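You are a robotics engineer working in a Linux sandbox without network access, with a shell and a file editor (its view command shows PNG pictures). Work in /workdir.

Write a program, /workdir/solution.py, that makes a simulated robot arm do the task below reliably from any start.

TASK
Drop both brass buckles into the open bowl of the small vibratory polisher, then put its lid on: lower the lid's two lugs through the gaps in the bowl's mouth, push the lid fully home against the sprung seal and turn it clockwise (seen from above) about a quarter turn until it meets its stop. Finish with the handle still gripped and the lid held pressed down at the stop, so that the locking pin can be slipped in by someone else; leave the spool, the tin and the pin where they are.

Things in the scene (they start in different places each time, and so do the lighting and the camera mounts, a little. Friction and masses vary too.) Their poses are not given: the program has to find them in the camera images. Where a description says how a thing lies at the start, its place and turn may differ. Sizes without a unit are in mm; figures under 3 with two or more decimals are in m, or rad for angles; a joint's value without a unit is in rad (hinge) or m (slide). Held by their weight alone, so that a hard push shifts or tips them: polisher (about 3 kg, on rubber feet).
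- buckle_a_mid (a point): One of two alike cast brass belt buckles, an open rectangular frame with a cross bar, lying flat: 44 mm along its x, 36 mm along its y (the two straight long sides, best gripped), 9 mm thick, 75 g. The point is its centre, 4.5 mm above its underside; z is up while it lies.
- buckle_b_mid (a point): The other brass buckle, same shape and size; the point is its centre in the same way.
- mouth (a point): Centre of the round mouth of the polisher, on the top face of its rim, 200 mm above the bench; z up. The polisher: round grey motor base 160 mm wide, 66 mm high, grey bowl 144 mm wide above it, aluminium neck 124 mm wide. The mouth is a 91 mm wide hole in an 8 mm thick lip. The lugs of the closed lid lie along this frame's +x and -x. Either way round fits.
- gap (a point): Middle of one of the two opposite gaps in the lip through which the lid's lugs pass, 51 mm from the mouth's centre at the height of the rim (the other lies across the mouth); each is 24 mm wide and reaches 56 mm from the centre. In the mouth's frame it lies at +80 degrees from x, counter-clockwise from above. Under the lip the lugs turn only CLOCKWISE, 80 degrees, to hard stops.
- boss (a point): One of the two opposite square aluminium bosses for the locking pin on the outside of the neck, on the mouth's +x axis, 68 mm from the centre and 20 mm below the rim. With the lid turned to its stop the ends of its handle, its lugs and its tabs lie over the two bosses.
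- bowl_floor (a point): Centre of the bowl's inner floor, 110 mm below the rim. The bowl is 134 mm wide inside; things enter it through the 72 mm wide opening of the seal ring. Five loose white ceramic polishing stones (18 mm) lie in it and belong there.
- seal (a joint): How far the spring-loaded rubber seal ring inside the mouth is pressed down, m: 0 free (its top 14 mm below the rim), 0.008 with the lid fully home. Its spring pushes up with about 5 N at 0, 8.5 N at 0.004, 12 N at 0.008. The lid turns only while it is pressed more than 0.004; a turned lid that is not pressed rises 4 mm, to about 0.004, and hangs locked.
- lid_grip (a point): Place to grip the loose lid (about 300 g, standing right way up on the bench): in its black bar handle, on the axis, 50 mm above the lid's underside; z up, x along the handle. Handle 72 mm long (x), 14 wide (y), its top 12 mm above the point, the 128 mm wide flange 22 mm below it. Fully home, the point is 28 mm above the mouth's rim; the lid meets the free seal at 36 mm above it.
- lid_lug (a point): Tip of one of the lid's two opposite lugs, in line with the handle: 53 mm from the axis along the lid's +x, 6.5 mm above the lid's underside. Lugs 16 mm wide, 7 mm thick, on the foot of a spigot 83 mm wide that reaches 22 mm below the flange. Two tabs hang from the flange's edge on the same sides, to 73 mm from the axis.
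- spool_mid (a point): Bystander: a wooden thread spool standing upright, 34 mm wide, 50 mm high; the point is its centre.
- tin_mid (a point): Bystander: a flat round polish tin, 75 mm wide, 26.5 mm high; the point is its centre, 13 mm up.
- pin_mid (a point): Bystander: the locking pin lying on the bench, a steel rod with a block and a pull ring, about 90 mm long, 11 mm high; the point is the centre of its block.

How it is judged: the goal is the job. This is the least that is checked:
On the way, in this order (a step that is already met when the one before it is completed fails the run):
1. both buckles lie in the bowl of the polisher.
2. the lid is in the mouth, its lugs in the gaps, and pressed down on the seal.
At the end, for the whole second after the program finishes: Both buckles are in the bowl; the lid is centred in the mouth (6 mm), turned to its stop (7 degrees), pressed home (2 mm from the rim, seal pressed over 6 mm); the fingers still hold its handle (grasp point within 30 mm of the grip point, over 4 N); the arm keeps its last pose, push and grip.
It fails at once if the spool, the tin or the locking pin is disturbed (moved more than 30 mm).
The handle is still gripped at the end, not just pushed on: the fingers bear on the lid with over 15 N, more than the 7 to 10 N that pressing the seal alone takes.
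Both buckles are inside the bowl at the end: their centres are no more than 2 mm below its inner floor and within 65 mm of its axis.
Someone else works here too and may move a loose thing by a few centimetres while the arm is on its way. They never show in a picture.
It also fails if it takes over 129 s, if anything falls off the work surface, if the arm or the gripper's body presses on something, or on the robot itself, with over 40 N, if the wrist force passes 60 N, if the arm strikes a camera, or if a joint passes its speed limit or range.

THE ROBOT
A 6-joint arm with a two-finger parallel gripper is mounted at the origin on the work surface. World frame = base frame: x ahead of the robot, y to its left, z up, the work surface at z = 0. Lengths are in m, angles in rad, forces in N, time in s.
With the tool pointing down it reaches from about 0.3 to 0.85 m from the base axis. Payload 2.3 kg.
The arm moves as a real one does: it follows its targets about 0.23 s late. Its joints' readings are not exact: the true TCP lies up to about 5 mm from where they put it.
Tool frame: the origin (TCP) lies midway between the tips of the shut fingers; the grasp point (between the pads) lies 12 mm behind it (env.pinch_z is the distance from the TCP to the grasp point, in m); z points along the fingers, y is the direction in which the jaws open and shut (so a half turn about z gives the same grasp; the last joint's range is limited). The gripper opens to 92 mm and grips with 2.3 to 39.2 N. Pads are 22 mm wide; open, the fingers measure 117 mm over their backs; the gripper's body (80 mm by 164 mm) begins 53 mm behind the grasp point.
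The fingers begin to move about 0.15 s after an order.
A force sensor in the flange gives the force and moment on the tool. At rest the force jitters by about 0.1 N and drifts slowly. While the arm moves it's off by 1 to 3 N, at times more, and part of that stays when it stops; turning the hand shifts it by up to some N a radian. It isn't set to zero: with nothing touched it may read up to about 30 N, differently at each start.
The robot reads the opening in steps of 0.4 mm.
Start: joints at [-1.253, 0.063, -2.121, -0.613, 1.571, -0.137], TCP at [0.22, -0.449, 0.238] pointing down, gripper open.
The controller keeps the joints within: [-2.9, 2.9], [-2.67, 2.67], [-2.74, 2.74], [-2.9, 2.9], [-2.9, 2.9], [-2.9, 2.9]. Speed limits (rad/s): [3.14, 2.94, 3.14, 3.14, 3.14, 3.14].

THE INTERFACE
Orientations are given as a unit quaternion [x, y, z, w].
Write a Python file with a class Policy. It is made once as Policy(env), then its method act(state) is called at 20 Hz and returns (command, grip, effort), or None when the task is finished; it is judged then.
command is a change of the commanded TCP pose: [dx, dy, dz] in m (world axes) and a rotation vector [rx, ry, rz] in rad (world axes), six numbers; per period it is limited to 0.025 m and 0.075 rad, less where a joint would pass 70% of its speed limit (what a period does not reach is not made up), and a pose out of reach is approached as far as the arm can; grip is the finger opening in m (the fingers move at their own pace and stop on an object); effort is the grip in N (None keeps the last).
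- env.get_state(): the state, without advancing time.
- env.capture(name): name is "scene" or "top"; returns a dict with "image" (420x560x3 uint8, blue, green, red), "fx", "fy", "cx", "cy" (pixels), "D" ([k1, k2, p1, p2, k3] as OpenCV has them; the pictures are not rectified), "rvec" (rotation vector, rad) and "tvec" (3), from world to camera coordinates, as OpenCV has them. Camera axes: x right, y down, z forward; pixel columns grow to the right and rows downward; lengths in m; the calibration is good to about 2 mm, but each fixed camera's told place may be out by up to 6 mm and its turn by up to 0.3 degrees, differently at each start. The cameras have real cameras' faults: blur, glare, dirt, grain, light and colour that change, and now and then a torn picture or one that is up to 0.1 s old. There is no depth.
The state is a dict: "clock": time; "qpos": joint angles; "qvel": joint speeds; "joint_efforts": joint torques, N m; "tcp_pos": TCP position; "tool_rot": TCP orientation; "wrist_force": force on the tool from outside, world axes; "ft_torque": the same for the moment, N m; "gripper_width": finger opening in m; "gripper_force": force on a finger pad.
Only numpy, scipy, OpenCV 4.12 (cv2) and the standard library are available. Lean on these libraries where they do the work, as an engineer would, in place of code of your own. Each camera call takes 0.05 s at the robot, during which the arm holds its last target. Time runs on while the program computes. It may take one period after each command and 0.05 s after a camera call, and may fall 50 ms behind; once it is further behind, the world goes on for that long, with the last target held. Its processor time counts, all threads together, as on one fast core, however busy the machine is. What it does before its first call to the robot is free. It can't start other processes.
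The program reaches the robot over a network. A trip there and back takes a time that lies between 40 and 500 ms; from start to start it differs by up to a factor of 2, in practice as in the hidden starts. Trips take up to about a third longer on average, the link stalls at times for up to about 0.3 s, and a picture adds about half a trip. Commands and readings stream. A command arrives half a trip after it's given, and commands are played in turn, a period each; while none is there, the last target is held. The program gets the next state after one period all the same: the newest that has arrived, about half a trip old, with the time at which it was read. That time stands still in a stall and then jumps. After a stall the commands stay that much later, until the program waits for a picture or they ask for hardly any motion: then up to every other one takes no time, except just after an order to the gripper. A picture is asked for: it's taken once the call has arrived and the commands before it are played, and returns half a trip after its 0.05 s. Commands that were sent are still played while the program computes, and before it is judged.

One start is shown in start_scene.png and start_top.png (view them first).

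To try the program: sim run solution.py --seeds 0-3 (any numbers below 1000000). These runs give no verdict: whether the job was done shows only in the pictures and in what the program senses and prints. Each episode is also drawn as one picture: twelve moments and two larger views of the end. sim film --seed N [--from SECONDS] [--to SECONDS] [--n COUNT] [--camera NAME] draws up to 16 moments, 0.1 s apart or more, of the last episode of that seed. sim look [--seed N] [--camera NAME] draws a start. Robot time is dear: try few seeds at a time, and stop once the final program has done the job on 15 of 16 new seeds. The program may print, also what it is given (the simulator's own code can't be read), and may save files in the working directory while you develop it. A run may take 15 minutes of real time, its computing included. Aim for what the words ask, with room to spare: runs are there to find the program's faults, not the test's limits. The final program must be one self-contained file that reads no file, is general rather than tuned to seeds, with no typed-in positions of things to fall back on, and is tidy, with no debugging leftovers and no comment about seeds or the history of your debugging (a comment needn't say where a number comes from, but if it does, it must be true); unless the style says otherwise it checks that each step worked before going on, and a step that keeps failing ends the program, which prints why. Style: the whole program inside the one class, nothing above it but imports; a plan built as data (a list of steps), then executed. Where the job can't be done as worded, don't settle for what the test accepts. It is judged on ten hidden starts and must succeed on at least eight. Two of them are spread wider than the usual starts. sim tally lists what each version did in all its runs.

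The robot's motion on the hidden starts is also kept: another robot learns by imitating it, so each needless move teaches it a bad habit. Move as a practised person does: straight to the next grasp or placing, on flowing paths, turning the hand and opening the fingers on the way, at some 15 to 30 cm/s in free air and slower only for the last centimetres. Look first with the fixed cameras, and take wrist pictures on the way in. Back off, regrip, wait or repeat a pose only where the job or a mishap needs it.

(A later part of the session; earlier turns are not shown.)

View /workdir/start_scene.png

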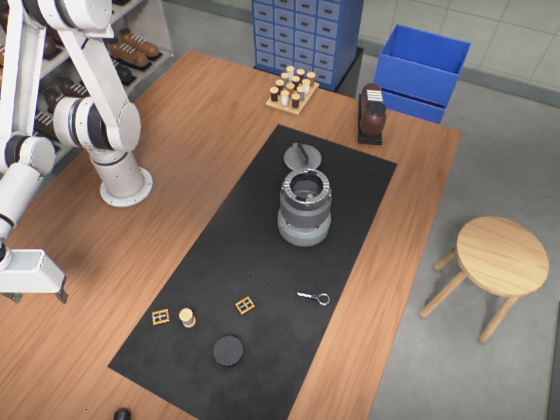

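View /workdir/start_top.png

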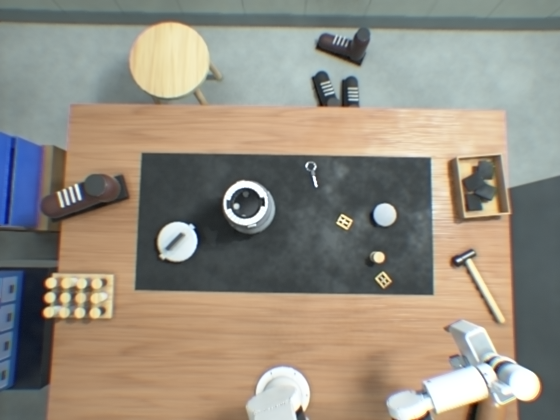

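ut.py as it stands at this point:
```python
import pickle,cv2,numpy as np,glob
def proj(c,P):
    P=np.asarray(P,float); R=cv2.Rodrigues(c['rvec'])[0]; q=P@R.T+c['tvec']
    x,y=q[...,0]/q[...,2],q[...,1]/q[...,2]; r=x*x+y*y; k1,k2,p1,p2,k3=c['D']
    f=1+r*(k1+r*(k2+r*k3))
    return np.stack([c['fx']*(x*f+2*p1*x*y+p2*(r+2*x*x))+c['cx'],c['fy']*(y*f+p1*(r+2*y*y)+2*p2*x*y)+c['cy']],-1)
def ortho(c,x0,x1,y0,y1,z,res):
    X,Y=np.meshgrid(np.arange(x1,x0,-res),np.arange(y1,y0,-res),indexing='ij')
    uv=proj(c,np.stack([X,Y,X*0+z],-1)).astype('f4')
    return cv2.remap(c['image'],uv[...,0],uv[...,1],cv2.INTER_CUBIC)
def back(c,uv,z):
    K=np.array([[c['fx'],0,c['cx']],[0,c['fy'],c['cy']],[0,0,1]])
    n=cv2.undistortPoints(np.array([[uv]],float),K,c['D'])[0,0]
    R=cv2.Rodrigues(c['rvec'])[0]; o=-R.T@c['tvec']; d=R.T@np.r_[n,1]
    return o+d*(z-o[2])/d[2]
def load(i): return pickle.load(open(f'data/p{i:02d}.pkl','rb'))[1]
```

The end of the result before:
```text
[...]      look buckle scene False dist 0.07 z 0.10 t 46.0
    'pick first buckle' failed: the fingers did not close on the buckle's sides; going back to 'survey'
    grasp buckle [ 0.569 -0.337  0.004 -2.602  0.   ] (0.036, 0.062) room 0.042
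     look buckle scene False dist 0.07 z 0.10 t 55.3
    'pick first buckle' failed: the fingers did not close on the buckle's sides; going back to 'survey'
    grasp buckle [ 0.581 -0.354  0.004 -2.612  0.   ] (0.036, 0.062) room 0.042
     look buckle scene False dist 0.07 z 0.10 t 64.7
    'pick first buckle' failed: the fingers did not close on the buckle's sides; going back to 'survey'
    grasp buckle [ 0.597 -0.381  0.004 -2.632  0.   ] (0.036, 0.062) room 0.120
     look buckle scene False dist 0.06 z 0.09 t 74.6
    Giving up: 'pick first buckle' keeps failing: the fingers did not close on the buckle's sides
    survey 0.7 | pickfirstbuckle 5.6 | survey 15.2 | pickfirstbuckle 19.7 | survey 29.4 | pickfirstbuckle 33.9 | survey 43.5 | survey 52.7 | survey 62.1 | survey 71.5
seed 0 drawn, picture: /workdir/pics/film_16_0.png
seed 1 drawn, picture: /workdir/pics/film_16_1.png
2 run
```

```bash
cd /workdir; cat > lg.py <<'E'
from ut import *
import sys
np.set_printoptions(precision=1,suppress=True,linewidth=200)
log,pics,ex=pickle.load(open('data/r_%s.pkl'%sys.argv[1],'rb'))
a,b=float(sys.argv[2]),float(sys.argv[3]); k=int(sys.argv[4]) if len(sys.argv)>4 else 1
for t,p,s,g in log[::k]:
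    if a<s['clock']<b: print(t[:11],'%.2f'%s['clock'],'z %.1f m %.1f'%(p[2]*1e3,s['tcp_pos'][2]*1e3),'exy',(s['tcp_pos']-p[:3])[:2]*1e3,'yaw %.1f'%np.degrees(p[3]),'F',s['wrist_force'],'Tz %.2f'%s['ft_torque'][2],'cmd %.0f w %.1f g %.1f'%(g*1e3,s['gripper_width']*1e3,s['gripper_force']))
E
python3 lg.py 505_123 4.2 7.2;  python3 lg.py 525_329 4.5 7 2; sim film --seed 0 --from 4.8 --to 7.5 --n 8
```

```text
pick first  4.22 z 40.1 m 69.5 exy [-19.7  -2.7] yaw -30.1 F [  0.9  10.5 -17.5] Tz 0.08 cmd 54 w 53.9 g 0.0
pick first  4.27 z 34.5 m 69.6 exy [-19.5  -2.9] yaw -30.1 F [  0.8  10.  -17.8] Tz 0.07 cmd 54 w 53.9 g 0.0
pick first  4.31 z 29.6 m 69.4 exy [-19.4  -2.9] yaw -30.1 F [  0.8  10.1 -18.5] Tz 0.08 cmd 54 w 53.9 g 0.0
pick first  4.37 z 25.3 m 69.0 exy [-19.1  -2.9] yaw -30.1 F [ -0.2  10.1 -18.5] Tz 0.07 cmd 54 w 53.9 g 0.0
pick first  4.42 z 21.6 m 68.3 exy [-18.5  -2.7] yaw -30.1 F [ -0.3  10.6 -17.9] Tz 0.07 cmd 54 w 53.9 g 0.0
pick first  4.47 z 18.3 m 67.0 exy [-17.   -2.6] yaw -30.1 F [  0.   10.3 -17.5] Tz 0.07 cmd 54 w 53.9 g 0.0
pick first  4.51 z 15.4 m 65.2 exy [-15.   -2.5] yaw -30.1 F [ -0.1   9.7 -17.3] Tz 0.08 cmd 54 w 53.9 g 0.0
pick first  4.56 z 12.9 m 62.0 exy [-11.7  -2.4] yaw -30.1 F [  0.5  11.  -17.9] Tz 0.08 cmd 54 w 53.9 g 0.0
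pick first  4.62 z 10.7 m 56.5 exy [-7.5 -2.1] yaw -30.1 F [ -0.4   9.7 -17.3] Tz 0.08 cmd 54 w 53.9 g 0.0
pick first  4.67 z 8.8 m 50.7 exy [-4.6 -1.7] yaw -30.1 F [  0.3   9.6 -18.1] Tz 0.08 cmd 54 w 53.9 g 0.0
pick first  4.71 z 7.1 m 45.3 exy [-2.9 -1.3] yaw -30.1 F [  0.4   9.4 -16.7] Tz 0.07 cmd 54 w 53.9 g 0.0
pick first  4.75 z 5.7 m 40.0 exy [-2.  -0.8] yaw -30.1 F [  0.2   9.  -17.3] Tz 0.06 cmd 54 w 53.9 g 0.0
pick first  4.79 z 4.5 m 34.9 exy [-1.6 -0.3] yaw -30.1 F [ -0.5  10.1 -18.2] Tz 0.08 cmd 54 w 53.9 g 0.0
pick first  4.86 z 4.5 m 28.2 exy [-1.4  0.2] yaw -30.1 F [  0.2   9.3 -18.2] Tz 0.07 cmd 54 w 53.9 g 0.0
pick first  4.91 z 4.5 m 24.4 exy [-1.2  0.3] yaw -30.1 F [  0.5   9.9 -17.8] Tz 0.07 cmd 54 w 53.9 g 0.0
pick first  4.97 z 4.5 m 21.0 exy [-0.8  0. ] yaw -30.1 F [ -0.1   9.9 -17.4] Tz 0.07 cmd 54 w 53.9 g 0.0
pick first  5.02 z 4.5 m 18.6 exy [-0.5 -0.3] yaw -30.1 F [ -0.    9.8 -17.6] Tz 0.08 cmd 54 w 53.9 g 0.0
pick first  5.07 z 4.5 m 16.3 exy [-0.2 -0.5] yaw -30.1 F [  0.3   9.5 -17.8] Tz 0.07 cmd 54 w 53.9 g 0.0
pick first  5.12 z 4.5 m 14.1 exy [ 0.  -0.7] yaw -30.1 F [ -0.6   9.8 -17.6] Tz 0.07 cmd 54 w 53.9 g 0.0
pick first  5.16 z 4.5 m 12.3 exy [ 0.1 -0.7] yaw -30.1 F [ -1.1   9.4 -18. ] Tz 0.07 cmd 54 w 53.9 g 0.0
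pick first  5.20 z 4.5 m 10.5 exy [ 0.1 -0.7] yaw -30.1 F [ -0.3   9.5 -17.8] Tz 0.07 cmd 54 w 53.9 g 0.0
pick first  5.26 z 4.5 m 8.4 exy [ 0.1 -0.6] yaw -30.1 F [  0.2   9.4 -17.2] Tz 0.07 cmd 0 w 53.9 g 0.0
pick first  5.32 z 4.5 m 6.7 exy [ 0.  -0.5] yaw -30.1 F [  0.4  10.1 -18.5] Tz 0.08 cmd 0 w 53.9 g 0.0
pick first  5.37 z 4.2 m 5.8 exy [-0.  -0.4] yaw -30.1 F [  0.2  10.3 -17.4] Tz 0.08 cmd 0 w 53.9 g 0.0
pick first  5.42 z 3.7 m 5.3 exy [ 0.  -0.4] yaw -30.1 F [ -0.   10.2 -17.7] Tz 0.07 cmd 0 w 53.9 g 0.0
pick first  5.47 z 3.6 m 5.2 exy [ 0.1 -0.5] yaw -30.1 F [ -0.   10.  -17.3] Tz 0.07 cmd 0 w 53.9 g 0.0
pick first  5.52 z 3.6 m 5.2 exy [ 0.2 -0.6] yaw -30.1 F [ -0.1   9.6 -17.4] Tz 0.08 cmd 0 w 53.9 g 0.0
pick first  5.56 z 3.6 m 5.3 exy [ 0.3 -0.6] yaw -30.1 F [  0.3   9.8 -17.4] Tz 0.07 cmd 0 w 53.9 g 0.0
pick first  5.62 z 3.6 m 5.2 exy [ 0.3 -0.7] yaw -30.1 F [ -0.1  10.  -17.2] Tz 0.07 cmd 0 w 53.9 g 0.0
pick first  5.67 z 3.5 m 5.1 exy [ 0.3 -0.6] yaw -30.1 F [  0.2   9.8 -17.2] Tz 0.07 cmd 0 w 53.9 g 0.0
pick first  5.71 z 3.4 m 5.0 exy [ 0.3 -0.6] yaw -30.1 F [  0.3   9.5 -17.5] Tz 0.07 cmd 0 w 53.5 g 0.0
pick first  5.72 z 3.4 m 5.0 exy [ 0.3 -0.6] yaw -30.1 F [  0.4   9.5 -17.4] Tz 0.06 cmd 0 w 52.4 g 0.0
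pick first  5.78 z 3.2 m 4.8 exy [ 0.3 -0.6] yaw -30.1 F [  0.2   9.7 -17.5] Tz 0.07 cmd 0 w 46.8 g 0.0
pick first  5.87 z 2.9 m 4.5 exy [ 0.2 -0.5] yaw -30.1 F [  0.5  10.5 -16.3] Tz 0.06 cmd 0 w 36.7 g 0.6
drop first  5.91 z 4.8 m 4.6 exy [ 0.5 -0.6] yaw -30.1 F [-0.1 14.9 -0.5] Tz 0.05 cmd 0 w 32.2 g 21.0
drop first  5.96 z 9.1 m 5.7 exy [ 1.6 -1.3] yaw -30.1 F [ 1.4 12.7 -6.5] Tz 0.06 cmd 0 w 27.3 g 13.1
drop first  6.01 z 15.6 m 6.0 exy [ 2.  -1.5] yaw -30.1 F [  0.7  10.9 -16.9] Tz 0.07 cmd 0 w 19.1 g 0.4
drop first  6.06 z 24.2 m 5.7 exy [ 1.9 -1.4] yaw -30.1 F [  0.3  10.5 -17.5] Tz 0.08 cmd 0 w 12.0 g 0.0
drop first  6.12 z 35.0 m 5.3 exy [ 1.8 -2. ] yaw -30.1 F [  0.5  11.5 -14. ] Tz 0.08 cmd 0 w 4.5 g 2.2
drop first  6.17 z 47.7 m 5.3 exy [ 2.  -3.9] yaw -30.1 F [  0.4  12.3 -10.4] Tz 0.07 cmd 0 w 1.5 g 6.1
drop first  6.22 z 61.2 m 5.4 exy [ 2.2 -7.3] yaw -30.1 F [ 0.  12.8 -7.7] Tz 0.07 cmd 0 w 0.7 g 8.7
drop first  6.26 z 74.3 m 5.4 exy [  2.4 -12.1] yaw -30.1 F [-0.2 12.8 -6.8] Tz 0.07 cmd 0 w 0.4 g 9.5
drop first  6.32 z 86.8 m 5.4 exy [  2.7 -18.3] yaw -30.1 F [-0.  12.8 -7. ] Tz 0.06 cmd 0 w 0.4 g 9.4
drop first  6.37 z 98.7 m 5.5 exy [  3.1 -25.6] yaw -30.1 F [  1.3  11.2 -12.8] Tz 0.07 cmd 0 w 0.4 g 4.4
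drop first  6.42 z 109.9 m 5.8 exy [  3.  -33.6] yaw -30.1 F [ -0.2   9.8 -17.9] Tz 0.08 cmd 0 w 0.4 g 0.3
drop first  6.45 z 120.3 m 6.4 exy [  2.8 -42.3] yaw -30.1 F [ -0.   10.3 -18.4] Tz 0.08 cmd 0 w 0.4 g 0.0
drop first  6.52 z 130.1 m 10.4 exy [  2.2 -51.2] yaw -30.1 F [ -0.6   9.5 -19.2] Tz 0.07 cmd 0 w 0.4 g 0.0
drop first  6.57 z 139.2 m 16.8 exy [  2.3 -61.4] yaw -30.1 F [ -0.8   9.3 -19.1] Tz 0.07 cmd 0 w 0.4 g 0.0
drop first  6.59 z 147.8 m 21.1 exy [  2.8 -72.3] yaw -30.1 F [ -0.3   9.4 -19. ] Tz 0.08 cmd 0 w 0.4 g 0.0
drop first  6.67 z 155.9 m 36.9 exy [  3.7 -82.6] yaw -30.1 F [  0.9   9.6 -18.5] Tz 0.08 cmd 0 w 0.4 g 0.0
drop first  6.72 z 163.3 m 49.1 exy [  4.6 -92.5] yaw -30.1 F [  0.3   8.9 -17.5] Tz 0.07 cmd 0 w 0.4 g 0.0
drop first  6.74 z 170.2 m 55.5 exy [   5.4 -103.1] yaw -30.1 F [ -0.7   9.6 -17.3] Tz 0.08 cmd 0 w 0.4 g 0.0
drop first  6.81 z 176.8 m 72.5 exy [   6.2 -110. ] yaw -30.1 F [  0.5   8.7 -18.1] Tz 0.06 cmd 0 w 0.4 g 0.0
drop first  6.86 z 183.0 m 85.0 exy [   6.8 -116.9] yaw -30.1 F [  0.4   9.5 -16.7] Tz 0.08 cmd 0 w 0.4 g 0.0
drop first  6.92 z 188.7 m 98.8 exy [   7.3 -121.5] yaw -30.1 F [ -1.1   9.8 -17.2] Tz 0.07 cmd 0 w 0.4 g 0.0
drop first  6.97 z 194.0 m 109.9 exy [   7.6 -126.3] yaw -30.1 F [ -0.    9.6 -17.7] Tz 0.07 cmd 0 w 0.4 g 0.0
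drop first  7.00 z 199.1 m 116.9 exy [   8.  -133.4] yaw -30.1 F [ -0.    9.8 -17.6] Tz 0.07 cmd 0 w 0.4 g 0.0
drop first  7.05 z 203.8 m 126.9 exy [   8.2 -137.1] yaw -30.1 F [ -0.   9. -17.] Tz 0.07 cmd 0 w 0.4 g 0.0
drop first  7.12 z 208.2 m 139.3 exy [   8.3 -136.7] yaw -30.1 F [ -0.1  10.5 -17. ] Tz 0.08 cmd 0 w 0.4 g 0.0
drop first  7.17 z 212.3 m 148.0 exy [   8.4 -139.2] yaw -30.1 F [  0.5  11.1 -16.2] Tz 0.08 cmd 0 w 0.4 g 0.0
pick first  4.54 z 4.5 m 29.3 exy [-1.2 -1. ] yaw -148.5 F [-6.4 -9.  -4.3] Tz 0.11 cmd 62 w 62.1 g 0.0
pick first  4.65 z 4.5 m 21.7 exy [-0.5 -0.9] yaw -148.5 F [-6.4 -9.8 -4.1] Tz 0.12 cmd 62 w 62.1 g 0.0
pick first  4.74 z 4.5 m 16.4 exy [-0.2 -0.9] yaw -148.5 F [-5.9 -9.  -4.3] Tz 0.12 cmd 62 w 62.1 g 0.0
pick first  4.85 z 4.5 m 11.2 exy [-0.  -0.8] yaw -148.5 F [-6.  -9.5 -3.8] Tz 0.13 cmd 62 w 62.1 g 0.0
pick first  4.94 z 4.5 m 7.9 exy [ 0.  -0.7] yaw -148.5 F [-6.2 -9.3 -4.3] Tz 0.12 cmd 0 w 62.1 g 0.0
pick first  5.05 z 4.1 m 5.7 exy [-0.  -0.6] yaw -148.5 F [-6.9 -9.  -4.1] Tz 0.11 cmd 0 w 62.1 g 0.0
pick first  5.15 z 3.7 m 5.3 exy [ 0.2 -0.6] yaw -148.5 F [-6.6 -8.8 -3.6] Tz 0.11 cmd 0 w 62.1 g 0.0
pick first  5.24 z 3.7 m 5.3 exy [ 0.3 -0.7] yaw -148.5 F [-6.9 -8.6 -3.8] Tz 0.11 cmd 0 w 62.1 g 0.0
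pick first  5.35 z 3.5 m 5.1 exy [ 0.3 -0.6] yaw -148.5 F [-6.6 -8.8 -3.9] Tz 0.11 cmd 0 w 59.8 g 0.0
pick first  5.45 z 3.2 m 4.8 exy [ 0.3 -0.6] yaw -148.5 F [-6.9 -9.2 -3.7] Tz 0.12 cmd 0 w 49.0 g 0.0
pick first  5.52 z 3.0 m 4.6 exy [ 0.3 -0.5] yaw -148.5 F [-6.6 -9.2 -3.5] Tz 0.11 cmd 0 w 40.4 g 0.0
drop first  5.65 z 9.1 m 5.9 exy [ 1.8 -1.4] yaw -148.5 F [-9.3 -6.1 11.6] Tz 0.10 cmd 0 w 25.8 g 10.4
drop first  5.75 z 24.2 m 5.8 exy [ 2.1 -1.6] yaw -148.5 F [-7.3 -7.7  1.8] Tz 0.11 cmd 0 w 10.1 g 3.1
drop first  5.85 z 47.1 m 5.7 exy [ 2.1 -6.8] yaw -148.2 F [-7.9 -7.6  4.6] Tz 0.11 cmd 0 w 1.5 g 4.6
drop first  5.92 z 70.4 m 5.7 exy [  2.3 -21.8] yaw -147.5 F [-8.5 -7.4  6.8] Tz 0.11 cmd 0 w 0.4 g 7.4
drop first  6.03 z 89.9 m 5.8 exy [  2.5 -41.7] yaw -146.4 F [-7.3 -8.5  1.7] Tz 0.11 cmd 0 w 0.4 g 3.8
drop first  6.12 z 106.6 m 7.2 exy [  1.6 -63.3] yaw -145.2 F [-6.7 -8.8 -5.5] Tz 0.12 cmd 0 w 0.4 g 0.0
drop first  6.25 z 121.0 m 20.5 exy [  0.7 -85.6] yaw -144.0 F [-6.9 -8.6 -4.9] Tz 0.12 cmd 0 w 0.4 g 0.0
drop first  6.34 z 134.0 m 38.9 exy [   1.8 -106.3] yaw -142.7 F [ -7.7 -10.   -6. ] Tz 0.13 cmd 0 w 0.4 g 0.0
drop first  6.45 z 145.7 m 63.6 exy [   3.2 -119.7] yaw -141.3 F [ -6.  -10.   -5.2] Tz 0.12 cmd 0 w 0.4 g 0.0
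drop first  6.54 z 156.3 m 82.6 exy [   3.8 -130.1] yaw -140.0 F [-6.6 -8.6 -4.7] Tz 0.11 cmd 0 w 0.4 g 0.0
drop first  6.64 z 166.1 m 100.5 exy [   4.  -135.6] yaw -138.6 F [-6.8 -9.8 -4.4] Tz 0.11 cmd 0 w 0.4 g 0.0
drop first  6.75 z 175.1 m 117.1 exy [   4.  -137.2] yaw -137.2 F [-6.1 -9.8 -4.3] Tz 0.12 cmd 0 w 0.4 g 0.0
drop first  6.85 z 183.4 m 130.6 exy [   3.9 -139.6] yaw -135.8 F [-6.5 -9.2 -5.2] Tz 0.11 cmd 0 w 0.4 g 0.0
drop first  6.95 z 191.0 m 142.7 exy [   3.9 -141.4] yaw -134.4 F [-7.9 -9.4 -4.1] Tz 0.11 cmd 0 w 0.4 g 0.0
picture: /workdir/pics/part_0_0.png
```

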